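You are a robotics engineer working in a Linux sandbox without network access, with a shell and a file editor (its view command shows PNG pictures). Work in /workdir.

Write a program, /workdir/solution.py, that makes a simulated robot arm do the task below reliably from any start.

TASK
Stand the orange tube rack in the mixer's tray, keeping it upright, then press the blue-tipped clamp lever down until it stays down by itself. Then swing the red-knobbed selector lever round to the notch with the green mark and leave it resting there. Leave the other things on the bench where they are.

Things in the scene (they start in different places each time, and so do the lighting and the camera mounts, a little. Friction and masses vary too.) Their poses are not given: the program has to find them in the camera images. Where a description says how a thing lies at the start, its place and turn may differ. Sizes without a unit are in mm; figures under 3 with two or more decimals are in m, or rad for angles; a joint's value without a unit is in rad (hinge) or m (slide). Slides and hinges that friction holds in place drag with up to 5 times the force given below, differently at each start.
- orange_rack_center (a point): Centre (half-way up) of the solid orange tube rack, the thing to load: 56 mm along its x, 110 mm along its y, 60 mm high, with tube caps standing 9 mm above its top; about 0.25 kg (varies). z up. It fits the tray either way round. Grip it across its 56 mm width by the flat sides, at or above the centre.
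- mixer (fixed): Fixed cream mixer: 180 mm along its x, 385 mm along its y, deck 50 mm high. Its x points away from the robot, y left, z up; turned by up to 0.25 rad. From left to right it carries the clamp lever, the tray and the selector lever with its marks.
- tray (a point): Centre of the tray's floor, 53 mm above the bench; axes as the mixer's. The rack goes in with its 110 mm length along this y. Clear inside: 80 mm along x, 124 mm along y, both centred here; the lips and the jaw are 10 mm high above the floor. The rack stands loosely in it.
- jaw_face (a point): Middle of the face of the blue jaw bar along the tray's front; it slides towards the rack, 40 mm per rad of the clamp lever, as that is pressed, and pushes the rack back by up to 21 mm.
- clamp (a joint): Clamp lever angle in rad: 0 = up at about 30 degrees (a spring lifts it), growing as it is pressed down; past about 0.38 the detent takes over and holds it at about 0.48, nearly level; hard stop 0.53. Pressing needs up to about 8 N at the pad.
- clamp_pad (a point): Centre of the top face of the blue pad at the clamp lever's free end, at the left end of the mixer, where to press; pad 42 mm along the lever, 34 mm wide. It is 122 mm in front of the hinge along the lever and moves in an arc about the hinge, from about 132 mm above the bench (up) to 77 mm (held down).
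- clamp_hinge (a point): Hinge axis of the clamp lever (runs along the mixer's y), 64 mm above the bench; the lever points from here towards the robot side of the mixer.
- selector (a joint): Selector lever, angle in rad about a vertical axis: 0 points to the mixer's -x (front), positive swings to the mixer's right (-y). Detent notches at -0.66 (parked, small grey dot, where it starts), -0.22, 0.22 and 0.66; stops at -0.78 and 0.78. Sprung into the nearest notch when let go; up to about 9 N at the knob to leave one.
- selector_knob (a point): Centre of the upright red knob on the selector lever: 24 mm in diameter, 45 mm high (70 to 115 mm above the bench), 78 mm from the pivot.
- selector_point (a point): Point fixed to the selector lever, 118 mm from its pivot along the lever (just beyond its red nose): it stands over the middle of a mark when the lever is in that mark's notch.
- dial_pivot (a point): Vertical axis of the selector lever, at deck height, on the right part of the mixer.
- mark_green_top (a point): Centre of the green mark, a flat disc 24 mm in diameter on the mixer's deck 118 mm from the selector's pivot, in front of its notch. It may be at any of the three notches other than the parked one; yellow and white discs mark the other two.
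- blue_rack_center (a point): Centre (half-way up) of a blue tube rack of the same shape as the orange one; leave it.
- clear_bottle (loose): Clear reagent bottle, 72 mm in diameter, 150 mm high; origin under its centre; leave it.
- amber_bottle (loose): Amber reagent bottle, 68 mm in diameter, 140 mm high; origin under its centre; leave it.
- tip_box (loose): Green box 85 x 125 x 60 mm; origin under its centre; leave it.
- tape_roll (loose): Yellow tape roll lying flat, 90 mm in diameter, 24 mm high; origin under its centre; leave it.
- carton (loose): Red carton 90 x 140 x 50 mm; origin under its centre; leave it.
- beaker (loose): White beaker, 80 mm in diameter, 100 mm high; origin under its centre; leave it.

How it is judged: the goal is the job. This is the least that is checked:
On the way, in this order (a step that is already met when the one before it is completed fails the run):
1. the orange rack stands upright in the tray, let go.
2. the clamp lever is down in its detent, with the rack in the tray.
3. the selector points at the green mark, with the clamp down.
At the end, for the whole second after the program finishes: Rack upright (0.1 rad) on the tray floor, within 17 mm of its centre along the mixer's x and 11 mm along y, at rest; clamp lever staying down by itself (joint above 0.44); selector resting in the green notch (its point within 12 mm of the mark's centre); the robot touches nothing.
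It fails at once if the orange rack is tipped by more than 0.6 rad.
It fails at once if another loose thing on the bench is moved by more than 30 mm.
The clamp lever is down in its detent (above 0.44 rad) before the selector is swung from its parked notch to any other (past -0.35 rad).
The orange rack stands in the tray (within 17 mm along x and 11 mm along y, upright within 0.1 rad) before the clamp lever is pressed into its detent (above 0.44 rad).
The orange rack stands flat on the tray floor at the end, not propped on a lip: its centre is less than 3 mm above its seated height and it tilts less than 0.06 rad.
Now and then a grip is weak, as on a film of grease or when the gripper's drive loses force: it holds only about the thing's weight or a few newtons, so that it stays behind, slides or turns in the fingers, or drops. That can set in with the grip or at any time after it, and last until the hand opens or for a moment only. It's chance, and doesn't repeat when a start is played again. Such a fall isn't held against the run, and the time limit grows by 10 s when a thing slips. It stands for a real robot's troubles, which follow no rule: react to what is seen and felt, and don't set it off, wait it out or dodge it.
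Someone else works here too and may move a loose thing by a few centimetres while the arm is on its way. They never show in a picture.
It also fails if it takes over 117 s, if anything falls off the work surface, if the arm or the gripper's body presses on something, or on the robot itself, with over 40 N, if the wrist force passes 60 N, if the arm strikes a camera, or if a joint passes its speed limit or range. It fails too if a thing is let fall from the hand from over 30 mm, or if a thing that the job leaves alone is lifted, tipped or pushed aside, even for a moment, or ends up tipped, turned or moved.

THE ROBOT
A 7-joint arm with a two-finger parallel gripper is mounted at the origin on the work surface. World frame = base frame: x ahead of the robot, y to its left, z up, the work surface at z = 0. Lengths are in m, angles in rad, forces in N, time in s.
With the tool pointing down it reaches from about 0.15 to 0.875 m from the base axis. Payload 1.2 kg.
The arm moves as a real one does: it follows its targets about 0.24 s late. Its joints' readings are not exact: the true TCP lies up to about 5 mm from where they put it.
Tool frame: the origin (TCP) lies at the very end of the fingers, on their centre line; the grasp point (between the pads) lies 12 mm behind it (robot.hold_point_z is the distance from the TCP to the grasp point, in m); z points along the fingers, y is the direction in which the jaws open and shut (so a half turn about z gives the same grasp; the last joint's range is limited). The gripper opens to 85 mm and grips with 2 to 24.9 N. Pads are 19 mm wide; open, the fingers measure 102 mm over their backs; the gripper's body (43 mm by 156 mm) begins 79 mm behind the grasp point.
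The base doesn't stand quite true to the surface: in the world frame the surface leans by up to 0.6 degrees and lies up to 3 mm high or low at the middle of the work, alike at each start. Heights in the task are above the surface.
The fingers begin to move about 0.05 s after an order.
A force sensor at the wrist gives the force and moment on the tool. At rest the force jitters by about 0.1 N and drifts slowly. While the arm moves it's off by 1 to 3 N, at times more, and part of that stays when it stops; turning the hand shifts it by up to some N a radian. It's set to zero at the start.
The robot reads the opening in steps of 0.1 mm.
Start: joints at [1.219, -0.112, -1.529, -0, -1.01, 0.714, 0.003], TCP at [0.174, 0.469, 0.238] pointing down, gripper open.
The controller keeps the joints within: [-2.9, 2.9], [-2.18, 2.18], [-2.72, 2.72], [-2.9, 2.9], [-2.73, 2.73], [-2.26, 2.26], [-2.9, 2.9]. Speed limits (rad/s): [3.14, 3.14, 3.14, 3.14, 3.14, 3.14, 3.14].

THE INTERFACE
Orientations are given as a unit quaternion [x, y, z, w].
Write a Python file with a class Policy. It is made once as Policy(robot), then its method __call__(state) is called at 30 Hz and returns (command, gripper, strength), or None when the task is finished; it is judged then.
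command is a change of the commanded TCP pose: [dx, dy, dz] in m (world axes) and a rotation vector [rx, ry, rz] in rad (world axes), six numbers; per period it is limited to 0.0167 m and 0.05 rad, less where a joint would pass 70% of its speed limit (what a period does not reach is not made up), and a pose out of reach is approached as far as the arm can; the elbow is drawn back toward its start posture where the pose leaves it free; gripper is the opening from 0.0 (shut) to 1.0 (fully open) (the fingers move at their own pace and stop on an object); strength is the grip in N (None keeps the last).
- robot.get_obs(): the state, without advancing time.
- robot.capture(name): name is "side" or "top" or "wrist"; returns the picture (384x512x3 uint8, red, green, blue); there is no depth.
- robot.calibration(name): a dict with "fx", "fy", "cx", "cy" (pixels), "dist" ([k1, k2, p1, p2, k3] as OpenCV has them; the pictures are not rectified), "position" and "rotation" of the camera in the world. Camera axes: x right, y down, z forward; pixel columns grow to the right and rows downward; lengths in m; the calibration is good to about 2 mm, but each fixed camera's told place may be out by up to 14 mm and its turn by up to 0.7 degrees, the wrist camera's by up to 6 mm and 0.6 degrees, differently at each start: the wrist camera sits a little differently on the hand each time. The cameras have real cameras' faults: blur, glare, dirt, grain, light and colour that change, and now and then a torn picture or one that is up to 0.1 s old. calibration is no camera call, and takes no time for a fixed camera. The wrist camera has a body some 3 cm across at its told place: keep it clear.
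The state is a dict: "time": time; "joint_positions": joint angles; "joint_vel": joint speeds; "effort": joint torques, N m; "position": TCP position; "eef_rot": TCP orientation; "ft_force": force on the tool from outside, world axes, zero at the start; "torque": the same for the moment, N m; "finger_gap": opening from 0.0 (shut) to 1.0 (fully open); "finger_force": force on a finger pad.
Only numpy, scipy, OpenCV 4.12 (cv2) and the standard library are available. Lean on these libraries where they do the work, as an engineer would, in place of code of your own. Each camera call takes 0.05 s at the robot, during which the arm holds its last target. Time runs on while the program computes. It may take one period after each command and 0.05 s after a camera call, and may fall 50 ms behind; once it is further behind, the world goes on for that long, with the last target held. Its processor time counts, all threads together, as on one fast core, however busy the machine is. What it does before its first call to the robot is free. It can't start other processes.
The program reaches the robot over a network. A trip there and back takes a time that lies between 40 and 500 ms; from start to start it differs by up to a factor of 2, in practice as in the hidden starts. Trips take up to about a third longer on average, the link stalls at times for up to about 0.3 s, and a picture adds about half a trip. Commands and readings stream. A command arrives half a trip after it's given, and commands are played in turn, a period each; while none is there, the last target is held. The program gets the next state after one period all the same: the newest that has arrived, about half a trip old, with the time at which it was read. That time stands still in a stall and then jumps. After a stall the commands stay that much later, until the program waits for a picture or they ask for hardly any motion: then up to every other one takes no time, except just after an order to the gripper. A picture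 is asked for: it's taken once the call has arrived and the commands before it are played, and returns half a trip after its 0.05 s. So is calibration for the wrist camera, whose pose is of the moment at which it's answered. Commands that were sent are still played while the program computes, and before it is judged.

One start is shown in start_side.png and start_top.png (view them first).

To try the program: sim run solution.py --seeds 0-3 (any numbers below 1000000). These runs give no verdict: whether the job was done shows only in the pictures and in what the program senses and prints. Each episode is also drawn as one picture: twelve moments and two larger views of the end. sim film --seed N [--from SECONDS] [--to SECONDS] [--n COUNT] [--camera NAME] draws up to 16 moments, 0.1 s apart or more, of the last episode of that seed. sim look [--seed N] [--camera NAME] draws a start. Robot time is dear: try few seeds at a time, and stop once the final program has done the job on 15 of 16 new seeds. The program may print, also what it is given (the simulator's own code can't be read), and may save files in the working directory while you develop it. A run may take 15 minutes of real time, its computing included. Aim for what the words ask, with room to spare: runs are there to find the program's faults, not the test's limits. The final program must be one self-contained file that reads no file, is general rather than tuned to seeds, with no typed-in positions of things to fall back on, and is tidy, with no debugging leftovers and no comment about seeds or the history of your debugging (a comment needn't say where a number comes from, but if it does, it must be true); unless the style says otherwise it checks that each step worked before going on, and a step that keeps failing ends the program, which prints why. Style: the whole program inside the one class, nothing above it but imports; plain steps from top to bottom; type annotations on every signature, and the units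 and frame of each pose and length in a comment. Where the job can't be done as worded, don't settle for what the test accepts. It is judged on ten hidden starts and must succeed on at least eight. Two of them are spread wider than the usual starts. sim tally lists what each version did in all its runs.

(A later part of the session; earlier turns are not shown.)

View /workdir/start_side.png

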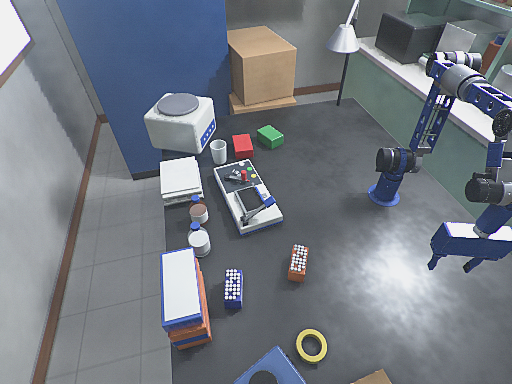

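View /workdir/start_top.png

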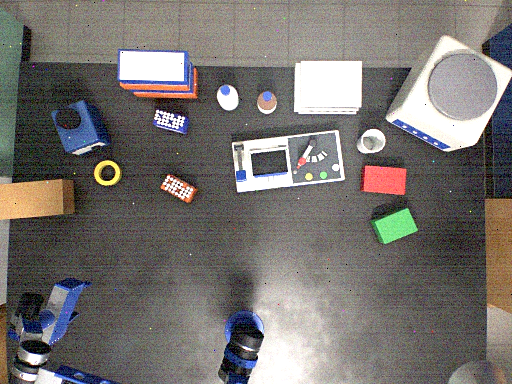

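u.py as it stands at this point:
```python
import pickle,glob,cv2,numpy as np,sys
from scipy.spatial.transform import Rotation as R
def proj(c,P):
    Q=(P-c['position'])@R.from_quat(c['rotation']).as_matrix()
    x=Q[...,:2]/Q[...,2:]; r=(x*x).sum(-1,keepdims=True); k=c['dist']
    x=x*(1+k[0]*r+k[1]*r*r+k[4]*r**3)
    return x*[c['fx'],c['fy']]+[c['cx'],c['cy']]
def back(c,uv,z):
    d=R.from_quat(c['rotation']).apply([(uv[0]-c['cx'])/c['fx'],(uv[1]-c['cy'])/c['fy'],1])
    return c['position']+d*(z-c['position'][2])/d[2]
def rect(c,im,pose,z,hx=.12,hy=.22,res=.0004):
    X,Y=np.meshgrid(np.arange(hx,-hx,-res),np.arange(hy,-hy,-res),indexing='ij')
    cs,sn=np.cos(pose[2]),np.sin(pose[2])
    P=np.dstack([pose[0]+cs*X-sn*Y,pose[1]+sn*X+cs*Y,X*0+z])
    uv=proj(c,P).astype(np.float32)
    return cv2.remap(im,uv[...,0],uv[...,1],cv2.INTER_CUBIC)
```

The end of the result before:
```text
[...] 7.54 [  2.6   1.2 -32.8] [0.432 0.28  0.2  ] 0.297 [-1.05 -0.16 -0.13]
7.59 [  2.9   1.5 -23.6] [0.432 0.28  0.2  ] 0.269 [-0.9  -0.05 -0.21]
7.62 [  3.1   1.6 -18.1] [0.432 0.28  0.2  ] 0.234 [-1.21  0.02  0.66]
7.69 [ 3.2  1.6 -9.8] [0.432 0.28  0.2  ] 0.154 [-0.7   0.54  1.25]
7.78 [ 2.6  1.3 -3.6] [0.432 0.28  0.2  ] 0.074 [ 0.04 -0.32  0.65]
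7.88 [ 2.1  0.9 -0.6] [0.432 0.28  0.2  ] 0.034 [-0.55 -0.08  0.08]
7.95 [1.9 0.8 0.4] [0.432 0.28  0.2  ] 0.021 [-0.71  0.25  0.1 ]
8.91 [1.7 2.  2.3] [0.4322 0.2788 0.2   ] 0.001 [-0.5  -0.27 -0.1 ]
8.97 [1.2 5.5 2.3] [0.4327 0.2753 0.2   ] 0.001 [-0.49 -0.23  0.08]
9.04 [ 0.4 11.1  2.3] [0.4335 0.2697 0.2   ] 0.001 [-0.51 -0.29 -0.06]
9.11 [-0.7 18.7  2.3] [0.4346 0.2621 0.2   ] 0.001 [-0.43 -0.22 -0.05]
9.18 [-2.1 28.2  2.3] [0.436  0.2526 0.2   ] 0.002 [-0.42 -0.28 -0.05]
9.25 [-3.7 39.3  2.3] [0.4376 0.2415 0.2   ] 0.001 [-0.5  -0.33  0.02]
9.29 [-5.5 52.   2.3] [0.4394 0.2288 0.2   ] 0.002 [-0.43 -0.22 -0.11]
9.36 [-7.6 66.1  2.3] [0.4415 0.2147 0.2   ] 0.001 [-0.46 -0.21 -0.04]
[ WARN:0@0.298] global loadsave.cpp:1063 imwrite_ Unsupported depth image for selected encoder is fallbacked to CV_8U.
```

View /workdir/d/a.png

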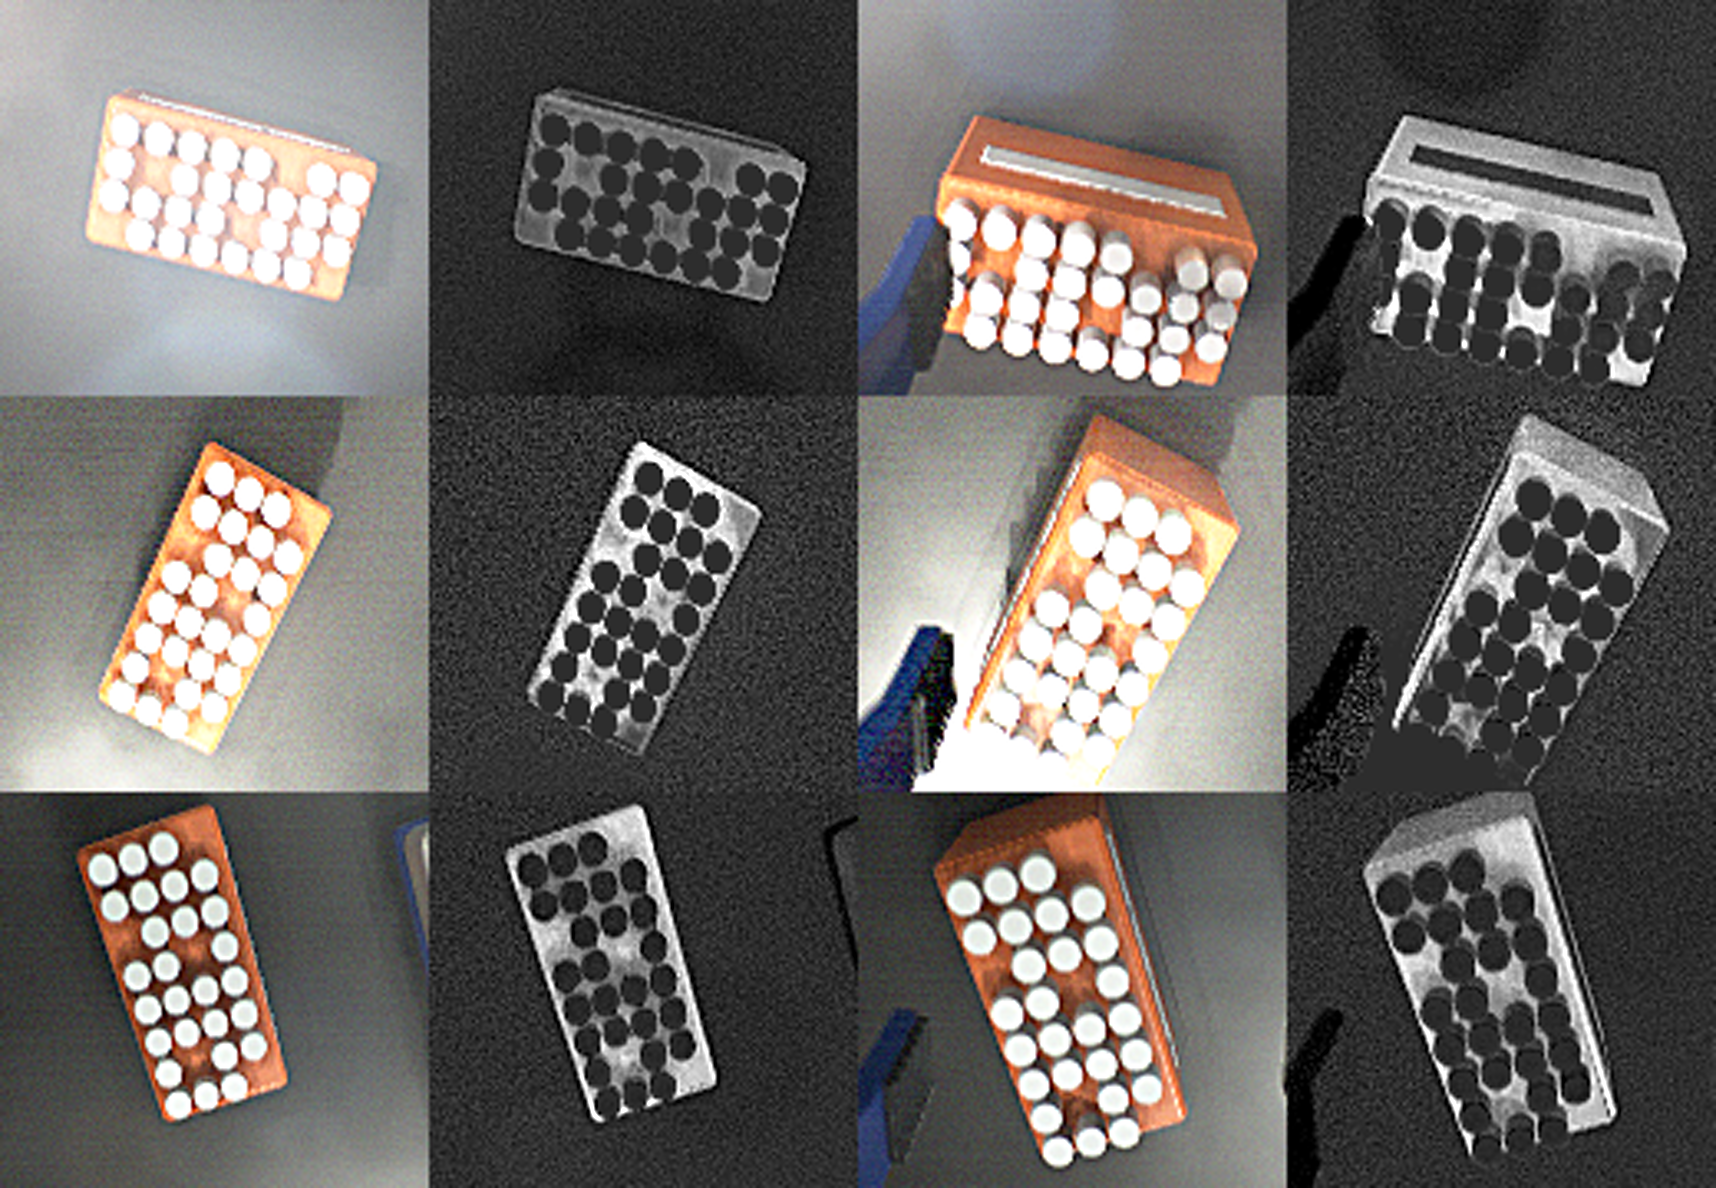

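```bash
cd /workdir; cat > solution.py <<'E'
import itertools
from typing import Any, Callable, Generator, NamedTuple, Optional

import cv2
import numpy as np
from scipy.optimize import least_squares
from scipy.spatial.transform import Rotation


class Policy:
    """Loads the orange rack into the mixer, presses the clamp and sets the selector.

    Units are m, rad, N and s unless noted. A pose is a 4x4 matrix. The frames:
      world  the robot's base frame.
      tool   origin at the fingertips, z along the fingers, y across the jaws.
      mixer  origin on the bench under its middle, x away from the robot, y left, z up.
      rack   origin in the middle of its underside, x across, y along, z up.
    The hand's yaw is the direction, about the vertical, of the side that carries the camera.

    Whatever takes robot time is a generator that yields one command per period.
    """

    Steps = Generator[np.ndarray, None, Any]

    class Failure(Exception):
        """A step that kept failing; ends the program."""

    class View(NamedTuple):
        image: np.ndarray  # rows x columns x RGB
        lens: dict  # the camera's calibration
        pose: np.ndarray  # world frame: a fixed camera's pose, or the tool's for the wrist camera

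    PERIOD = 1 / 30  # s

    # The mixer: m, mixer frame.
    DECK_HALF = (0.0884, 0.1908)  # half sizes of the flat of the cream deck
    DECK_Z = 0.050
    PANEL_CENTRE = (-0.001, -0.094)  # the dark panel under the selector
    PANEL_HALF = (0.0829, 0.0858)
    TRAY = (0.0, 0.066, 0.053)  # middle of the tray's floor
    TRAY_HALF = (0.040, 0.062)
    HINGE = (0.064, 0.167, 0.064)  # of the clamp lever
    PAD_RADIUS = 0.123  # from the hinge to the middle of the pad's top
    PIVOT = (0.0494, -0.0939)  # of the selector
    KNOB_RADIUS = 0.078  # from the pivot
    MARK_RADIUS = 0.118  # from the pivot
    KNOB_TOP_Z = 0.115
    KNOB_GRIP_Z = 0.087  # of the fingertips
    LANE_X = -0.150  # the rack is carried along here, in front of the clamp lever
    CARRY_Z = 0.080  # of the carried rack's underside
    TRAVEL_Z = 0.195  # of the fingertips, above all that stands on the bench
    # The levers: rad.
    PAD_ELEVATION = 0.586  # of the pad as seen from the hinge, with the clamp up
    NOTCHES = (-0.22, 0.22, 0.66)  # the selector's marked notches

    # The rack: m, rack frame.
    RACK_HALF = (0.028, 0.055)
    RACK_HEIGHT = 0.060
    CAP_HEIGHT = 0.009
    RACK_GRIP_Z = 0.034  # of the fingertips

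    FULL_OPENING = 0.085  # m
    RACK_OPENING = 0.076  # m
    KNOB_OPENING = 0.046  # m
    GRIP_FORCE = 24.9  # N

    SEARCH_AREA = (0.12, 0.85, -0.60, 0.70)  # m, world frame: x and y limits of the arm's work
    CLEAR_ROWS = 305  # below this row the wrist picture shows the hand

    def __init__(self, robot: Any) -> None:
        self.robot = robot
        self.state: dict = {}
        self.opening = self.FULL_OPENING  # m, as commanded
        self.target = np.eye(4)  # commanded tool pose, world frame
        self.lens: dict = {}  # the wrist camera's calibration
        self.mount = np.eye(4)  # wrist camera pose, tool frame
        self.mixer = np.eye(4)  # mixer pose, world frame
        self.held = np.eye(4)  # pose of the gripped rack, tool frame
        self.steps = self.job()

    def __call__(self, state: dict) -> Optional[tuple[np.ndarray, float, float]]:
        self.state = state
        try:
            command = next(self.steps, None)
        except self.Failure as failure:
            self.report(f"gave up: {failure}")
            return None
        if command is None:
            return None
        return command, self.opening / self.FULL_OPENING, self.GRIP_FORCE

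    def report(self, text: str) -> None:
        print(f"{self.state['time']:5.1f} s  {text}")

    # ------------------------------------------------------------------ the job

    def job(self) -> Steps:
        self.lens = self.robot.calibration("wrist")
        self.target = self.tool_pose(self.robot.get_obs())
        self.mount = np.linalg.inv(self.target) @ self.camera_pose(self.lens)
        rack_places = self.scan_bench()
        green = yield from self.measure_mixer()
        yield from self.load_rack(rack_places)
        yield from self.press_clamp()
        yield from self.set_selector(green)
        self.report("done")

    def scan_bench(self) -> list[np.ndarray]:
        """Roughly places the mixer; returns likely rack places (m, world frame), best first."""
        for _ in range(4):
            views = [self.fixed_view("top"), self.fixed_view("side")]
            found = [self.spot_mixer(view, view.pose) for view in views]
            score, self.mixer = found[0] if found[0][0] >= found[1][0] else found[1]
            if score > 0.45:
                return self.likely_rack_places(views)
        raise self.Failure("the fixed cameras do not show the mixer")

    def measure_mixer(self) -> Steps:
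        """Fits the mixer's pose and the wrist camera's mount to two views a quarter turn apart.

        Returns the green notch's selector angle (rad).
        """
        for attempt in range(3):
            shift = 0.02 * attempt  # m; another viewpoint moves the glare
            yield from self.move(self.over_mixer((-0.06, shift, self.TRAVEL_Z), 0.0))
            front = self.wrist_view()
            score, rough = self.spot_mixer(front, front.pose @ self.mount)
            if score > 0.4:
                self.mixer = rough
            yield from self.move(self.over_mixer((shift, -0.11, self.TRAVEL_Z), np.pi / 2))
            views = [front, self.wrist_view()]
            mixer, mount, support = self.fit_mixer(views)
            if support < 0.55:
                self.report(f"poor view of the mixer ({support:.0%} of its edges)")
                continue
            self.mixer, self.mount = mixer, mount
            greenness = sum(self.mark_greenness(view) for view in views) / len(views)
            if np.diff(np.sort(greenness))[-1] > 10:
                green = self.NOTCHES[int(np.argmax(greenness))]
                self.report(f"mixer measured ({support:.0%} of its edges), green at {green} rad")
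                return green
        raise self.Failure("could not make out the mixer and its green mark")

    def load_rack(self, places: list[np.ndarray]) -> Steps:
        """Moves the rack until it is seen standing in the tray. places: m, world frame."""
        for attempt in itertools.count():
            rack = yield from self.find_rack(places)
            if self.stands_in_tray(rack):
                return
            if attempt == 5:
                raise self.Failure("could not stand the rack in the tray")
            if (yield from self.grip_rack(rack)):
                yield from self.carry_rack()
            places = [self.tool_pose(self.state)[:3, 3]]
            yield from self.let_go(self.RACK_OPENING)

    def find_rack(self, places: list[np.ndarray]) -> Steps:
        """Looks down on each place (m, world frame) in turn; returns the rack's world pose."""
        for _ in range(2):
            for place in places:
                yaw = self.wrist_friendly_yaw(place, self.yaw_of(-self.target))
                for back in (0.06, 0.02):  # m; 0.06 has the camera nearly above the place
                    x, y = place[:2] - back * np.array([np.cos(yaw), np.sin(yaw)])
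                    yield from self.move(self.hand_down((x, y, self.mixer[2, 3] + self.TRAVEL_Z), yaw))
                    rack = self.see_rack(place)
                    if rack is not None:
                        return rack
            self.report("no rack in sight; scanning the bench")
            yield from self.move(self.over_mixer((-0.22, -0.10, self.TRAVEL_Z), 0.0))
            places = self.likely_rack_places([self.fixed_view("top"), self.fixed_view("side")])
        raise self.Failure("could not find the orange rack standing anywhere")

    def stands_in_tray(self, rack: np.ndarray) -> bool:
        """Whether a rack at this world pose is wholly inside the lips and down on the floor."""
        local = np.linalg.inv(self.mixer @ self.pose(self.TRAY)) @ rack  # relative to the floor
        reach = np.abs(local[:2, 3]) + np.abs(local[:2, :2]) @ self.RACK_HALF
        tilt = np.arccos(min(local[2, 2], 1.0))
        if np.linalg.norm(local[:2, 3]) < 0.05:
            self.report(f"rack {np.round(local[:3, 3] * 1000, 1)} mm off the tray's middle, "
                        f"tilt {tilt:.3f} rad")
        return bool(np.all(reach < np.add(self.TRAY_HALF, 0.001)) and local[2, 3] < 0.007 and tilt < 0.07)

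    def grip_rack(self, rack: np.ndarray) -> Steps:
        """Lines up over the rack (world pose), which may get moved meanwhile, and grips it.

        Returns whether it is held.
        """
        self.opening = self.RACK_OPENING
        hover = self.pose((0, 0, self.RACK_GRIP_Z - 0.105))  # tool frame: fingertips clear of the caps
        for _ in range(5):
            yield from self.move(self.grip_pose(rack) @ hover)
            seen = self.see_rack(rack[:3, 3])
            if seen is None:
                self.report("lost sight of the rack")
                return False
            shift, turn = self.difference(self.grip_pose(rack), self.grip_pose(seen))
            rack = seen
            if np.linalg.norm(shift[:2]) < 0.005 and np.linalg.norm(turn) < 0.06:
                break
        else:
            self.report("the rack does not keep still")
            return False
        grip = self.grip_pose(rack)
        yield from self.glide(grip @ self.pose((0, 0, -0.045)))
        if not (yield from self.move(grip, speed=0.05, force_limit=8.0)):
            self.report("the fingers met something on the way down")
            return False
        if not (yield from self.close_on(2 * self.RACK_HALF[0])):
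            self.report("no firm grip on the rack")
            return False
        self.held = np.linalg.inv(self.tool_pose(self.state)) @ rack
        self.held[1, 3] = 0.0  # the jaws centre it
        return self.see_held_rack() is not None

    def grip_pose(self, rack: np.ndarray) -> np.ndarray:
        """The tool's world pose for gripping a rack at this world pose."""
        point = self.transform(rack, np.array([0, 0, self.RACK_GRIP_Z]))
        middle = np.arctan2(point[1], point[0]) + 0.8  # rad; of the half turn the wrist is used in
        yaw = middle + (self.yaw_of(rack) + np.pi - middle) % np.pi - np.pi / 2
        return self.hand_down(point, yaw)

    def carry_rack(self) -> Steps:
        """Takes the rack round the clamp lever and sets it in the tray.

        If it slips on the way it is set down where it is; if it drops the hand stops.
        """
        start = np.linalg.inv(self.mixer) @ self.target @ self.held  # rack pose, mixer frame
        x, y, z = start[:3, 3]
        yaw = self.yaw_of(start)
        tray_yaw = self.yaw_of(np.linalg.inv(self.mixer) @ self.over_mixer(self.TRAY, np.pi / 2) @ self.held)
        tray_yaw = np.pi * np.round(tray_yaw / np.pi)
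        tray_x, tray_y, tray_z = self.TRAY
        # Legs of (x, y, z, yaw) for the rack in the mixer frame; the grip is checked after each.
        legs = [[(x, y, max(z + 0.025, self.CARRY_Z if self.is_on_mixer(x, y) else 0.0), yaw)]]
        if not (self.is_on_mixer(x, y) and abs(y - tray_y) < 0.03):
            height = max(self.CARRY_Z, z + 0.025)
            legs.append([(x, y, height, yaw), (min(x, self.LANE_X), y, height, yaw),
                         (self.LANE_X, tray_y, height, tray_yaw)])
        legs.append([(tray_x, tray_y, max(self.CARRY_Z, z + 0.025), tray_yaw)])
        for leg in legs:
            for *point, turn in leg:
                if not (yield from self.glide(self.holding_at(point, turn), force_limit=15.0, holding=True)):
                    break
            if not (yield from self.settle(holding=True)):
                self.report("dropped the rack")
                return
            slip = self.see_held_rack()
            if leg is legs[-1]:
                break
            if slip is None or slip > 0.005:
                self.report("the rack is slipping; setting it down to grip again")
                here = np.linalg.inv(self.mixer) @ self.target @ self.held
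                x, y = here[:2, 3]
                yield from self.set_down((x, y, tray_z if self.is_on_mixer(x, y) else 0.0), self.yaw_of(here))
                return
        yield from self.set_down(self.TRAY, tray_yaw)

    def set_down(self, point: tuple, yaw: float) -> Steps:
        """Lowers the held rack, upright, until it stands at point (m, mixer frame)."""
        x, y, z = point
        if (yield from self.move(self.holding_at((x, y, z + 0.015), yaw), speed=0.06,
                                 force_limit=6.0, holding=True)):
            yield from self.move(self.holding_at((x, y, z - 0.002), yaw), speed=0.02,
                                 force_limit=6.0, holding=True)

    def press_clamp(self) -> Steps:
        """Follows the pad's arc with shut fingers, a little further at each try."""
        self.opening = 0.0
        for depth in (0.46, 0.50, 0.53):  # rad, clamp angle
            x, y, _ = self.pad_point(-0.1)
            yield from self.glide(self.over_mixer((x, y, self.TRAVEL_Z), np.pi / 2))
            yield from self.move(self.over_mixer(self.pad_point(-0.1), np.pi / 2))
            arc = [self.over_mixer(self.pad_point(angle), np.pi / 2)
                   for angle in -0.1 + (depth + 0.1) * self.ease(2.6)]
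            if (yield from self.follow(arc, force_limit=22.0)):
                yield from self.settle(force_limit=22.0)
            yield from self.rise()
            yield from self.move(self.inspection_pose())
            angle = self.see_clamp(self.wrist_view())
            if angle < 0.42:
                angle = self.see_clamp(self.wrist_view())
            self.report(f"clamp at {angle:.2f} rad")
            if angle >= 0.42:
                return
        raise self.Failure("the clamp lever does not stay down")

    def set_selector(self, green: float) -> Steps:
        """Takes the knob and swings it along its arc to the selector angle green (rad)."""
        for attempt in itertools.count():
            angle = float(np.median([self.see_selector(self.wrist_view()) for _ in range(1)]))
            self.report(f"selector at {angle:.2f} rad")
            if abs(angle - green) < 0.07:
                return
            if attempt == 3:
                raise self.Failure("the selector does not rest at the green mark")
            self.opening = self.KNOB_OPENING
            yield from self.move(self.knob_pose(angle, self.KNOB_TOP_Z + 0.035))
            if ((yield from self.move(self.knob_pose(angle, self.KNOB_GRIP_Z), speed=0.06, force_limit=8.0))
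                    and (yield from self.close_on(0.024))):
                arc = [self.knob_pose(step, self.KNOB_GRIP_Z)
                       for step in angle + (green - angle) * self.ease(0.8 + 1.8 * abs(green - angle))]
                yield from self.follow(arc, force_limit=30.0)
                yield from self.settle(force_limit=30.0)
            yield from self.let_go(self.KNOB_OPENING)
            yield from self.move(self.inspection_pose())

    # ------------------------------------------------------------------ places

    def hand_down(self, point: Any, yaw: float) -> np.ndarray:
        """World pose of the tool pointing down at point (m, world frame)."""
        return self.pose(point, (0, 0, yaw)) @ np.diag([-1.0, 1.0, -1.0, 1.0])

    def over_mixer(self, point: Any, yaw: float) -> np.ndarray:
        """World pose of the tool pointing down; point (m) and yaw are in the mixer frame."""
        return self.hand_down(self.transform(self.mixer, np.array(point)), self.yaw_of(self.mixer) + yaw)

    def holding_at(self, point: Any, yaw: float) -> np.ndarray:
        """World pose of the tool that has the held rack upright at point (m, mixer frame)."""
        return self.mixer @ self.pose(point, (0, 0, yaw)) @ np.linalg.inv(self.held)

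    def inspection_pose(self) -> np.ndarray:
        """World pose of the tool from which the camera sees the pad, the tray and the selector."""
        return self.over_mixer((-0.07, 0.03, self.TRAVEL_Z), 0.0)

    def knob_pose(self, angle: float, z: float) -> np.ndarray:
        """World pose of the tool on the knob's axis at height z (m, mixer frame), jaws along its arc."""
        return self.over_mixer(self.dial_point(angle, self.KNOB_RADIUS, z), angle)

    def dial_point(self, angle: float, radius: float, z: float) -> np.ndarray:
        """The point (m, mixer frame) at a selector angle, radius from the pivot and height z."""
        return np.array([self.PIVOT[0] - radius * np.cos(angle), self.PIVOT[1] - radius * np.sin(angle), z])

    def pad_point(self, angle: float) -> np.ndarray:
        """The middle of the pad's top (m, mixer frame) at a clamp angle."""
        elevation = self.PAD_ELEVATION - angle
        return self.HINGE + self.PAD_RADIUS * np.array([-np.cos(elevation), 0.0, np.sin(elevation)])

    def is_on_mixer(self, x: float, y: float) -> bool:
        """Whether this place (m, mixer frame) is over the deck."""
        return abs(x) < self.DECK_HALF[0] and abs(y) < self.DECK_HALF[1]

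    @staticmethod
    def wrist_friendly_yaw(place: np.ndarray, yaw: float) -> float:
        """The hand's yaw nearest to the given one that spares the last joint at place (world frame)."""
        bearing = np.arctan2(place[1], place[0])
        return float(np.clip(yaw, bearing - 0.7, bearing + 2.3))

    # ------------------------------------------------------------------ motion

    def move(self, goal: np.ndarray, speed: float = 0.35, force_limit: float = np.inf,
             holding: bool = False) -> Steps:
        """Goes to goal (tool pose, world frame) and comes to rest; returns whether undisturbed."""
        baseline = self.state["ft_force"]
        if (yield from self.glide(goal, speed, force_limit, holding)):
            return (yield from self.settle(force_limit, holding, baseline))
        yield from self.settle()
        return False

    def glide(self, goal: np.ndarray, speed: float = 0.35, force_limit: float = np.inf,
              holding: bool = False) -> Steps:
        """Commands a straight line to goal (tool pose, world frame) at up to speed (m/s)."""
        shift, turn = self.difference(self.target, goal)
        duration = 1.5 * max(np.linalg.norm(shift) / speed, np.linalg.norm(turn) / 1.3)
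        duration = max(duration, 2.0 * np.linalg.norm(shift) ** 0.5, self.PERIOD)
        path = []
        for share in self.ease(duration):
            step = self.pose((0, 0, 0), share * turn) @ self.target
            step[:3, 3] = self.target[:3, 3] + share * shift
            path.append(step)
        return (yield from self.follow(path, force_limit, holding))

    def follow(self, path: list[np.ndarray], force_limit: float = np.inf, holding: bool = False) -> Steps:
        """Commands one tool pose (world frame) per period; returns whether it got to the end."""
        baseline = self.state["ft_force"]
        for step in path:
            if (yield from self.interrupted(baseline, force_limit, holding)):
                return False
            command = np.concatenate(self.difference(self.target, step))
            self.target = step
            yield command
        return True

    def settle(self, force_limit: float = np.inf, holding: bool = False,
               baseline: Optional[np.ndarray] = None) -> Steps:
        """Waits until the readings show the arm at rest; returns whether undisturbed."""
        baseline = self.state["ft_force"] if baseline is None else baseline
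        began = self.state["time"]
        while True:
            if (yield from self.interrupted(baseline, force_limit, holding)):
                return False
            yield np.zeros(6)
            waited = self.state["time"] - began
            shift, turn = self.difference(self.target, self.tool_pose(self.state))
            arrived = np.linalg.norm(shift) < 0.004 and np.linalg.norm(turn) < 0.02
            still = np.abs(self.state["joint_vel"]).max() < 0.02
            if (arrived and still and waited > 0.45) or (still and waited > 1.4) or waited > 2.5:
                break
        if force_limit == np.inf and not holding and np.linalg.norm(shift) + 0.1 * np.linalg.norm(turn) > 0.002:
            self.target = self.tool_pose(self.state)  # the controller does not make up what it cut short
        return True

    def interrupted(self, baseline: np.ndarray, force_limit: float, holding: bool) -> Steps:
        """Whether the rack is gone, or the force is force_limit (N) off its baseline.

        In the second case it takes back the commands that have run ahead of the arm.
        """
        if holding and self.finger_gap() < 2 * self.RACK_HALF[0] - 0.008:
            return True
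        if np.linalg.norm(self.state["ft_force"] - baseline) < force_limit:
            return False
        excess = self.tool_pose(self.state)[:3, 3] - self.target[:3, 3]
        count = int(np.linalg.norm(excess) / 0.006) + 1
        self.target = self.pose(excess) @ self.target
        for _ in range(count):
            yield np.concatenate([excess / count, np.zeros(3)])
        return True

    def rise(self) -> Steps:
        """Goes straight up to travel height."""
        yield from self.glide(self.pose((0, 0, self.mixer[2, 3] + self.TRAVEL_Z - self.target[2, 3])) @ self.target)

    def close_on(self, width: float) -> Steps:
        """Shuts the fingers; returns whether they firmly hold something this wide (m)."""
        self.opening = 0.0
        deadline = self.state["time"] + 2.0
        firm = 0
        while firm < 4 and self.state["time"] < deadline:
            yield np.zeros(6)
            gripping = abs(self.finger_gap() - width) < 0.004 and self.state["finger_force"] > 0.5 * self.GRIP_FORCE
            firm = firm + 1 if gripping else 0
        return firm >= 4

    def let_go(self, opening: float) -> Steps:
        """Opens the fingers to opening (m) and lifts them away."""
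        self.opening = opening
        deadline = self.state["time"] + 2.0
        while self.finger_gap() < opening - 0.006 and self.state["time"] < deadline:
            yield np.zeros(6)
        yield from self.rise()

    def finger_gap(self) -> float:
        """The measured opening, m."""
        return self.state["finger_gap"] * self.FULL_OPENING

    def ease(self, duration: float) -> np.ndarray:
        """Shares of a way, one per period, that start and end gently."""
        share = np.linspace(0, 1, int(np.ceil(duration / self.PERIOD)) + 1)[1:]
        return share * share * (3 - 2 * share)

    # ------------------------------------------------------------------ seeing: the things

    def fixed_view(self, name: str) -> View:
        lens = self.robot.calibration(name)
        return self.View(self.robot.capture(name), lens, self.camera_pose(lens))

    def wrist_view(self) -> View:
        image = self.robot.capture("wrist")
        self.state = self.robot.get_obs()
        return self.View(image, self.lens, self.tool_pose(self.state))

    def spot_mixer(self, view: View, camera: np.ndarray) -> tuple[float, np.ndarray]:
        """Matches the deck's light and dark pattern; returns the score and the mixer's world pose."""
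        cell = 0.004  # m
        plan = self.plan_view(view.image.mean(axis=2), view.lens, camera, self.SEARCH_AREA, self.DECK_Z, cell)
        templates = {}
        for yaw in np.arange(-0.44, 0.45, 0.04):
            deck, panel, tray = (self.rectangle((30, 55), cell, yaw, centre, half) for centre, half in (
                ((0, 0), self.DECK_HALF), (self.PANEL_CENTRE, self.PANEL_HALF), (self.TRAY[:2], self.TRAY_HALF)))
            templates[yaw] = self.band_pass(deck - panel - tray, 0.8, 8)
        score, x, y, yaw = self.best_match(self.band_pass(plan, 0.5, 8), templates, self.SEARCH_AREA, cell)
        return score, self.pose((x, y, 0), (0, 0, yaw))

    def likely_rack_places(self, views: list[View]) -> list[np.ndarray]:
        """The three best rack-sized, speckled orange patches (m, world frame) in fixed views."""
        cell = 0.004  # m
        ring = cv2.circle(np.zeros((51, 51), np.uint8), (25, 25), 25, 1)
        score = 0
        for view in views:
            plan = self.plan_view(view.image, view.lens, view.pose, self.SEARCH_AREA, self.RACK_HEIGHT, cell)
            orange = cv2.GaussianBlur(self.orangeness(cv2.GaussianBlur(plan, (0, 0), 1)), (0, 0), 5)
            caps = cv2.GaussianBlur(np.abs(self.band_pass(plan[..., 2], 0.3, 1.5)), (0, 0), 5)
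            score = score + np.maximum(orange - cv2.dilate(orange, ring), 0) * caps
        places = []
        for _ in range(3):
            column, row = cv2.minMaxLoc(score)[3]
            places.append(np.array([self.SEARCH_AREA[0] + row * cell, self.SEARCH_AREA[2] + column * cell, 0.0]))
            cv2.circle(score, (column, row), 25, 0, -1)
        return places

    def fit_mixer(self, views: list[View]) -> tuple[np.ndarray, np.ndarray, float]:
        """Returns the mixer's world pose, the camera's mount and the share of edges that agree."""
        pictures = [cv2.GaussianBlur(view.image[..., 1].astype(np.float32), (0, 0), 0.7) for view in views]
        rounds = [(reach, pictures) for reach in (13, 10, 6, 3, 2)]
        return self.fit_edges(self.mixer_edges, self.mixer, [view.pose for view in views], rounds,
                              spread=(0.05, 0.05, 0.01, 0.005, 0.005, 0.1),
                              mount_spread=(0.004, 0.004, 0.001, 0.006, 0.006, 0.006))

    def see_rack(self, place: np.ndarray) -> Optional[np.ndarray]:
        """The world pose of the rack standing near place (m, world frame), or None."""
        cell = 0.002  # m
        area = (place[0] - 0.19, place[0] + 0.19, place[1] - 0.19, place[1] + 0.19)
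        templates = {yaw: self.rectangle((38, 38), cell, yaw, (0, 0), self.RACK_HALF)
                     for yaw in np.arange(0, np.pi, np.pi / 30)}
        for _ in range(2):
            view = self.wrist_view()
            orange = self.orangeness(cv2.GaussianBlur(view.image.astype(np.float32), (0, 0), 0.7))
            orange[self.CLEAR_ROWS:] = 0
            x, y = place[:2]
            for _ in range(2):  # again if it turns out to stand at the other height
                raised = self.is_on_mixer(*self.transform(np.linalg.inv(self.mixer), np.array([x, y, 0]))[:2])
                z = self.mixer[2, 3] + self.TRAY[2] * raised
                plan = self.plan_view(orange, self.lens, view.pose @ self.mount, area, z + self.RACK_HEIGHT, cell)
                plan = self.fill_holes(np.sqrt(plan), 15)
                _, x, y, yaw = self.best_match(plan, templates, area, cell, cv2.TM_CCOEFF)
                if raised == self.is_on_mixer(*self.transform(np.linalg.inv(self.mixer), np.array([x, y, 0]))[:2]):
                    break
            tilt = 0.08 if raised else 0.008  # rad; on the mixer it may be propped on a lip
            rack, support = self.fit_rack(view.image, view.pose, self.pose((x, y, z), (0, 0, yaw)),
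                                          (0.03, 0.03, 0.005, tilt, tilt, 0.3))
            if support > 0.55:
                return rack
        return None

    def see_held_rack(self) -> Optional[float]:
        """Updates the rack's pose in the hand; returns how far (m) its ends have slipped, or None."""
        ends = np.array([[0, -self.RACK_HALF[1], 0], [0, self.RACK_HALF[1], 0]])  # m, rack frame
        for _ in range(2):
            held, support = self.fit_rack(self.wrist_view().image, np.eye(4), self.held,
                                          (0.003, 0.02, 0.02, 0.15, 0.01, 0.03))
            if support > 0.55:
                slip = np.linalg.norm(self.transform(held, ends) - self.transform(self.held, ends), axis=1).max()
                self.held = held
                return float(slip)
        self.report("cannot make out the rack in the hand")
        return None

    def fit_rack(self, image: np.ndarray, tool: np.ndarray, guess: np.ndarray,
                 spread: tuple) -> tuple[np.ndarray, float]:
        """Fits the rack's outline; the poses share a frame. Returns its pose and the share that agrees."""
        warmth = cv2.GaussianBlur(image.astype(np.float32) @ np.float32([1, -0.5, -0.5]), (0, 0), 0.7)
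        distance = np.linalg.norm((tool @ self.mount)[:3, 3] - self.transform(guess, np.array([0, 0, self.RACK_HEIGHT])))
        solid = self.fill_holes(warmth, int(0.024 * self.lens["fx"] / distance) | 1)
        rounds = [(14, [solid]), (8, [solid]), (4, [solid]), (2.5, [warmth]), (2, [warmth])]
        rack, _, support = self.fit_edges(self.rack_edges, guess, [tool], rounds, spread)
        return rack, support

    def mark_greenness(self, view: View) -> np.ndarray:
        """How green each of the three marks is, in grey levels."""
        colours = np.array([self.colour_at(view, self.dial_point(notch, self.MARK_RADIUS, self.DECK_Z)
                                           + 0.007 * self.circle(12)) for notch in self.NOTCHES])
        return colours[:, 1] - np.maximum(colours[:, 0], colours[:, 2])

    def see_clamp(self, view: View) -> float:
        """The clamp angle (rad) at which the pad's outline best divides blue from not blue."""
        angles = np.arange(-0.06, 0.6, 0.01)
        scores = []
        for angle in angles:
            pad = self.pose(self.pad_point(angle), (0, 0.52 - angle, 0))  # mixer frame
            points, _, outward = self.rectangle_edges((0, 0), (0.021, 0.017), 0.0, 8)
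            red, _, blue = (self.colour_at(view, self.transform(pad, points - 0.003 * outward))
                            - self.colour_at(view, self.transform(pad, points + 0.004 * outward)))
            scores.append(blue - red)
        return float(angles[np.argmax(scores)])

    def see_selector(self, view: View) -> float:
        """The selector angle (rad) at which the knob best covers red."""
        angles = np.arange(-0.8, 0.8, 0.01)
        knob = np.vstack([radius * self.circle(16) + (0, 0, z)  # m, from the middle of its top
                          for radius in (0.008, 0.012) for z in (0.0, -0.02, -0.04)])
        colours = np.array([self.colour_at(view, self.dial_point(angle, self.KNOB_RADIUS, self.KNOB_TOP_Z) + knob)
                            for angle in angles])
        return float(angles[np.argmax(colours[:, 0] - colours[:, 1])])

    # ------------------------------------------------------------------ seeing: edge models
    # A model gives points (m), the directions along the edge and the directions from light to
    # dark, all in the thing's own frame, for a camera at eye (m, same frame).

    def mixer_edges(self, eye: np.ndarray) -> np.ndarray:
        deck = self.rectangle_edges((0, 0), self.DECK_HALF, self.DECK_Z - 0.001, 14)
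        panel = self.rectangle_edges(self.PANEL_CENTRE, self.PANEL_HALF, self.DECK_Z + 0.0005, 20)
        panel[2] *= -1
        outline = np.sum((eye - deck[0]) * deck[2], axis=1) < 0.02  # else its side wall shows
        rim = self.circle(12)
        marks = [np.array([self.dial_point(notch, self.MARK_RADIUS, self.DECK_Z + 0.001) + 0.012 * rim,
                           np.cross(rim, (0, 0, 1)), rim]) for notch in self.NOTCHES]
        return np.concatenate([deck[:, outline], panel, *marks], axis=1)

    def rack_edges(self, eye: np.ndarray) -> np.ndarray:
        half = np.array([*self.RACK_HALF, self.RACK_HEIGHT / 2])
        centre = np.array([0, 0, half[2]])
        axes = np.eye(3)
        edges = []
        for along, first, second in itertools.product(range(3), (-1, 1), (-1, 1)):
            faces = np.array([first * axes[along - 1], second * axes[along - 2]])
            middle = centre + faces.sum(axis=0) * half
            if np.sum(faces @ (eye - middle) > 0) != 1:
                continue  # not on the outline
            for offset in np.arange(0.004 - half[along], half[along] - 0.003, 0.003):
                point = middle + offset * axes[along]
                sight = (eye - point) / (eye - point)[2]
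                at_caps = point + sight * (self.RACK_HEIGHT + self.CAP_HEIGHT - point[2])
                if np.any(np.abs(at_caps[:2]) > half[:2] - 0.002):  # not behind the caps
                    edges.append([point, axes[along], faces.sum(axis=0)])
        return np.array(edges).reshape(-1, 3, 3).transpose(1, 0, 2)

    @staticmethod
    def rectangle_edges(centre: tuple, half: tuple, z: float, count: int) -> np.ndarray:
        """Edge model of a level rectangle (m), light inside, with count points a side."""
        edges = []
        for outward in np.array([[1, 0, 0], [0, 1, 0], [-1, 0, 0], [0, -1, 0]]):
            along = np.cross(outward, (0, 0, 1))
            edges += [[(*centre, z) + (outward + share * along) * (*half, 0), along, outward]
                      for share in np.linspace(-0.86, 0.86, count)]
        return np.array(edges).transpose(1, 0, 2)

    def fit_edges(self, model: Callable[[np.ndarray], np.ndarray], guess: np.ndarray, tools: list[np.ndarray],
                  rounds: list[tuple[float, list[np.ndarray]]], spread: tuple,
                  mount_spread: tuple = ()) -> tuple[np.ndarray, np.ndarray, float]:
        """Fits a thing's pose, and optionally the camera's mount, to edges in wrist pictures.

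        guess and tools are poses in one frame. Each round gives a search reach (pixels) and a
        one-channel picture per tool pose. The spreads are the expected errors (3 in m, 3 in rad)
        in the thing's and the camera's own frames. Returns the pose, the mount and the share
        of the edge points that agree in the worst picture.
        """
        scale = np.array([0.5, *spread, *mount_spread])  # first: pixels by which light spills over edges

        def poses(unknowns: np.ndarray) -> tuple[np.ndarray, np.ndarray]:
            values = unknowns * scale
            mount = self.mount @ self.pose(values[7:10], values[10:]) if mount_spread else self.mount
            return guess @ self.pose(values[1:4], values[4:7]), mount

        def misses(unknowns: np.ndarray, matches: list[tuple]) -> list[np.ndarray]:
            thing, mount = poses(unknowns)
            to_thing = np.linalg.inv(thing)
            return [np.sum((self.project(self.lens, to_thing @ tool @ mount, points) - pixels) * normals, axis=1)
                    + unknowns[0] * scale[0] for tool, (points, pixels, normals, _) in zip(tools, matches)]

        def residuals(unknowns: np.ndarray, matches: list[tuple], reach: float) -> np.ndarray:
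            miss = np.concatenate(misses(unknowns, matches)) * 4 / reach
            return np.concatenate([np.sign(miss) * np.sqrt(np.log1p(miss ** 2)), 0.5 * unknowns])

        unknowns = np.zeros(len(scale))
        for reach, pictures in rounds:
            thing, mount = poses(unknowns)
            cameras = [np.linalg.inv(thing) @ tool @ mount for tool in tools]
            matches = [self.match_edges(picture, camera, model(camera[:3, 3]), reach)
                       for picture, camera in zip(pictures, cameras)]
            if min(len(match[0]) for match in matches) < 20:
                return guess, self.mount, 0.0
            unknowns = least_squares(residuals, unknowns, args=(matches, reach), max_nfev=8).x
        support = min(np.sum(np.abs(miss) < 1.0) / match[3] for miss, match in zip(misses(unknowns, matches), matches))
        return *poses(unknowns), float(support)

    def match_edges(self, picture: np.ndarray, camera: np.ndarray, edges: np.ndarray, reach: float) -> tuple:
        """Looks up to reach (pixels) across each model edge for the steepest fall in the picture.

        camera is a pose in the model's frame. Returns the matched model points, their pixels,
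        the edge normals in the picture, and the number of points that were in view.
        """
        points, along, outward = edges
        pixels = self.project(self.lens, camera, points)
        in_view = np.all((pixels > 3) & (pixels < (picture.shape[1] - 4, self.CLEAR_ROWS)), axis=1)
        if not in_view.any():
            return (), (), (), 0
        normals = (self.project(self.lens, camera, points + 0.001 * along) - pixels)[:, ::-1] * (1, -1)
        side = np.sum((self.project(self.lens, camera, points + 0.001 * outward) - pixels) * normals, axis=1)
        normals *= (np.sign(side) / np.linalg.norm(normals, axis=1))[:, None]
        offsets = np.arange(-reach - 0.5, reach + 0.6, 0.25)
        profiles = self.sample(picture, pixels[:, None] + offsets[:, None] * normals[:, None])
        falls = profiles[:, :-4] - profiles[:, 4:]
        best, strength = falls.argmax(axis=1), falls.max(axis=1)
        clear = strength > max(3.0, 0.2 * np.percentile(strength[in_view], 75))
        found = in_view & clear & (best > 0) & (best < falls.shape[1] - 1)
        pixels = pixels + offsets[best + 2, None] * normals
        return points[found], pixels[found], normals[found], int(in_view.sum())

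    # ------------------------------------------------------------------ seeing: picture helpers

    def colour_at(self, view: View, points: np.ndarray) -> np.ndarray:
        """Mean RGB of a wrist view at points (m, mixer frame)."""
        pixels = self.project(view.lens, np.linalg.inv(self.mixer) @ view.pose @ self.mount, points)
        return self.sample(view.image, pixels[None])[0].mean(axis=0)

    def plan_view(self, picture: np.ndarray, lens: dict, camera: np.ndarray, area: tuple, z: float,
                  cell: float) -> np.ndarray:
        """The picture laid on the level z over area (m, world frame); rows follow x, columns y."""
        x, y = np.meshgrid(np.arange(*area[:2], cell), np.arange(*area[2:], cell), indexing="ij")
        pixels = self.project(lens, camera, np.dstack([x, y, np.full_like(x, z)]))
        return self.sample(picture.astype(np.float32), pixels)

    @staticmethod
    def best_match(plan: np.ndarray, templates: dict, area: tuple, cell: float,
                   method: int = cv2.TM_CCOEFF_NORMED) -> tuple[float, float, float, float]:
        """Score, x, y (m, world frame) and yaw of the best of the templates, keyed by yaw, in a plan view."""
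        results = []
        for yaw, template in templates.items():
            _, score, _, (column, row) = cv2.minMaxLoc(cv2.matchTemplate(plan, template, method))
            results.append((score, area[0] + (row + template.shape[0] // 2) * cell,
                            area[2] + (column + template.shape[1] // 2) * cell, yaw))
        return max(results)

    @staticmethod
    def rectangle(margins: tuple, cell: float, yaw: float, centre: tuple, half: tuple) -> np.ndarray:
        """Plan view, margins cells to each side, of a rectangle (m) in a frame turned by yaw."""
        x, y = np.mgrid[-margins[0]:margins[0] + 1, -margins[1]:margins[1] + 1] * cell
        inside = ((np.abs(np.cos(yaw) * x + np.sin(yaw) * y - centre[0]) < half[0])
                  & (np.abs(np.cos(yaw) * y - np.sin(yaw) * x - centre[1]) < half[1]))
        return inside.astype(np.float32)

    @staticmethod
    def sample(picture: np.ndarray, pixels: np.ndarray) -> np.ndarray:
        return cv2.remap(picture, pixels.astype(np.float32), None, cv2.INTER_LINEAR)

    @staticmethod
    def orangeness(image: np.ndarray) -> np.ndarray:
        """High for orange, low for red, yellow and grey."""
        red, green, blue = cv2.split(image)
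        return np.maximum(np.minimum(red - green, 3 * (green - blue)), 0)

    @staticmethod
    def band_pass(picture: np.ndarray, fine: float, coarse: float) -> np.ndarray:
        return cv2.GaussianBlur(picture, (0, 0), fine) - cv2.GaussianBlur(picture, (0, 0), coarse)

    @staticmethod
    def fill_holes(picture: np.ndarray, size: int) -> np.ndarray:
        """Fills dark spots less than size pixels across."""
        return cv2.morphologyEx(picture, cv2.MORPH_CLOSE, cv2.getStructuringElement(cv2.MORPH_ELLIPSE, (size, size)))

    # ------------------------------------------------------------------ geometry

    @staticmethod
    def project(lens: dict, camera: np.ndarray, points: np.ndarray) -> np.ndarray:
        """Pixels (column, row) of points (m) given in the same frame as the camera's pose."""
        local = (points - camera[:3, 3]) @ camera[:3, :3]
        flat = local[..., :2] / np.maximum(local[..., 2:], 0.001)
        square = np.sum(flat ** 2, axis=-1, keepdims=True)
        k1, k2, _, _, k3 = lens["dist"]
        flat = flat * (1 + square * (k1 + square * (k2 + square * k3)))
        return flat * (lens["fx"], lens["fy"]) + (lens["cx"], lens["cy"])

    @staticmethod
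    def pose(position: Any, rotation_vector: Any = (0, 0, 0)) -> np.ndarray:
        matrix = np.eye(4)
        matrix[:3, :3] = cv2.Rodrigues(np.array(rotation_vector, float))[0]
        matrix[:3, 3] = position
        return matrix

    def tool_pose(self, state: dict) -> np.ndarray:
        return self.pose(state["position"], Rotation.from_quat(state["eef_rot"]).as_rotvec())

    def camera_pose(self, lens: dict) -> np.ndarray:
        return self.pose(lens["position"], Rotation.from_quat(lens["rotation"]).as_rotvec())

    @staticmethod
    def difference(start: np.ndarray, end: np.ndarray) -> tuple[np.ndarray, np.ndarray]:
        """Shift (m) and rotation vector (rad) from one pose to another, in their common frame."""
        return end[:3, 3] - start[:3, 3], Rotation.from_matrix(end[:3, :3] @ start[:3, :3].T).as_rotvec()

    @staticmethod
    def transform(pose: np.ndarray, points: np.ndarray) -> np.ndarray:
        return points @ pose[:3, :3].T + pose[:3, 3]

    @staticmethod
    def yaw_of(pose: np.ndarray) -> float:
        """Direction of the pose's x axis about the vertical."""
        return float(np.arctan2(pose[1, 0], pose[0, 0]))

    @staticmethod
    def circle(count: int) -> np.ndarray:
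        """Points on the level unit circle."""
        angles = np.arange(count) * 2 * np.pi / count
        return np.column_stack([np.cos(angles), np.sin(angles), np.zeros(count)])
E
cat > off.py <<'E'
from u import *
import time
from solution import Policy
np.set_printoptions(suppress=True,linewidth=200,precision=1)
class Rb:
    def capture(s,n): return s.sh[1]
    def get_obs(s): return s.sh[3]
def v6(M): return np.r_[M[:3,3],R.from_matrix(M[:3,:3]).as_rotvec()]*1e3
for f in sorted(glob.glob('d/r_*')):
    log,sh=pickle.load(open(f,'rb')); rb=Rb(); p=Policy(rb); p.lens=sh[2][2]
    m0=np.linalg.inv(p.tool_pose(sh[2][3]))@p.camera_pose(p.lens)
    V=[p.View(s[1],s[2],p.tool_pose(s[3]) if s[0]=='wrist' else p.camera_pose(s[2])) for s in sh]
    print([ (round(a,2),v6(b)) for a,b in (p.spot_mixer(v,v.pose) for v in V[:2])], p.likely_rack_places(V[:2])[0]*1e3)
    for idx in ([5,6,7,8],[7,6,8],[7,6]):
        p.mount=m0; sc,p.mixer=p.spot_mixer(V[7],V[7].pose@m0); t=time.time()
        M,E,s=p.fit_mixer([V[i] for i in idx]); print(round(sc,2),idx,v6(M),v6(np.linalg.inv(m0)@E),round(s,2),round(time.time()-t,2))
    p.mixer,p.mount=M,E
    print(p.mark_greenness(V[7]),p.see_clamp(V[7]),p.see_clamp(V[5]),p.see_selector(V[7]),p.see_selector(V[6]))
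    fr=p.fit_rack
    def w(*a): r=fr(*a); print('   init',v6(a[2]),'sup',round(r[1],2),end=''); return r
    p.fit_rack=w
    for k in (2,3,4):
        rb.sh=sh[k]; t=time.time(); r=p.see_rack(sh[3][3]['position']); print(' ->',r if r is None else v6(r),round(time.time()-t,2))
E
python3 off.py
```

```text
[(0.77, array([ 604., -120.,    0.,    0.,    0.,  120.])), (0.63, array([600., -92.,   0.,   0.,   0., 160.]))] [404. 444.   0.]
0.67 [5, 6, 7, 8] [ 593.6 -130.     6.1   -4.1    5.5  138.4] [-2.3 -0.7  0.  -6.7 -0.9 -3.3] 0.49 0.14
0.67 [7, 6, 8] [ 593.8 -129.8    5.9   -3.3    2.8  132.6] [-1.5 -1.8  0.  -9.8 -4.7  2.6] 0.95 0.1
0.67 [7, 6] [ 593.6 -130.1    6.2   -0.7    1.   136.9] [-1.4  0.1  0.1 -4.9 -4.2 -1.3] 0.95 0.08
[107.1  -5.7  -3.4] 1.3877787807814457e-17 0.05000000000000002 -0.6399999999999999 -0.6399999999999999
   init [388.  420.8   6.2   0.    0.  733. ] sup 0.41   init [388.  420.8   6.2   0.    0.  733. ] sup 0.41 -> None 0.12
   init [376.  416.8   6.2   0.    0.  628.3] sup 0.88 -> [365.6 408.1   4.4   1.5  -0.7 766.5] 0.06
   init [374.  416.8   6.2   0.    0.  628.3] sup 1.0 -> [364.7 406.8   0.3  -0.7  -4.6 768.1] 0.06
[(0.68, array([ 480., -208.,    0.,    0.,    0., -240.])), (0.68, array([ 512., -212.,    0.,    0.,    0., -240.]))] [432. 280.   0.]
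0.77 [5, 6, 7, 8] [ 496.7 -209.9    1.    -4.9   10.1 -242.7] [-1.1 -7.6 -0.2 -5.9 -6.8  2.5] 0.88 0.14
0.77 [7, 6, 8] [ 497.1 -210.1    0.8   -4.6    7.2 -250. ] [-0.9 -8.  -0.2 -6.3 -9.   9.9] 0.92 0.11
0.77 [7, 6] [ 496.4 -210.4    0.7   -6.7    7.9 -237.3] [-1.9 -7.6 -0.1 -7.2 -2.7 -1.5] 0.94 0.08
[  0.    0.  110.7] 0.04000000000000002 0.04000000000000002 -0.6299999999999999 -0.6499999999999999
   init [ 412.   262.9    0.7    0.     0.  2094.4] sup 1.0 -> [ 411.1  259.6   -7.1  -23.2   -1.2 2108.8] 0.06
   init [ 418.   270.9    0.7    0.     0.  2094.4] sup 0.4   init [ 418.   270.9    0.7    0.     0.  2094.4] sup 0.4 -> None 0.12
   init [ 416.   266.9    0.7    0.     0.  2094.4] sup 0.81 -> [ 411.1  259.2   -0.9  -56.3   -1.5 2109.3] 0.06
[(0.83, array([ 560.,   68.,    0.,    0.,    0., -200.])), (0.57, array([ 564.,   52.,    0.,    0.,    0., -200.]))] [424. 276.   0.]
0.7 [5, 6, 7, 8] [ 552.6   51.2    4.8   -3.7    3.9 -227.8] [ 0.7 -3.4 -0.  -7.9  6.9 -1.5] 0.91 0.12
0.7 [7, 6, 8] [ 552.7   51.2    4.5   -4.5    3.1 -234.3] [ 1.4 -3.6 -0.  -7.8  2.9  4.7] 0.94 0.1
0.7 [7, 6] [ 553.2   51.3    4.9   -0.8    1.9 -231. ] [ 2.9 -3.2 -0.  -5.8  0.3 -0.1] 0.95 0.09
[115.5   0.5  -7.7] 0.05000000000000002 -0.009999999999999988 -0.6299999999999999 -0.6299999999999999
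   init [ 404.   266.8    4.9    0.     0.  2827.4] sup 1.0 -> [ 404.3  267.4    4.7    0.2   -3.6 2870.3] 0.05
   init [ 404.   268.8    4.9    0.     0.  2827.4] sup 0.47   init [ 404.   268.8    4.9    0.     0.  2827.4] sup 0.47 -> None 0.12
   init [ 404.   268.8    4.9    0.     0.  2827.4] sup 0.58 -> [ 397.4  259.2    6.2   -2.5   -3.5 2870.9] 0.06
```

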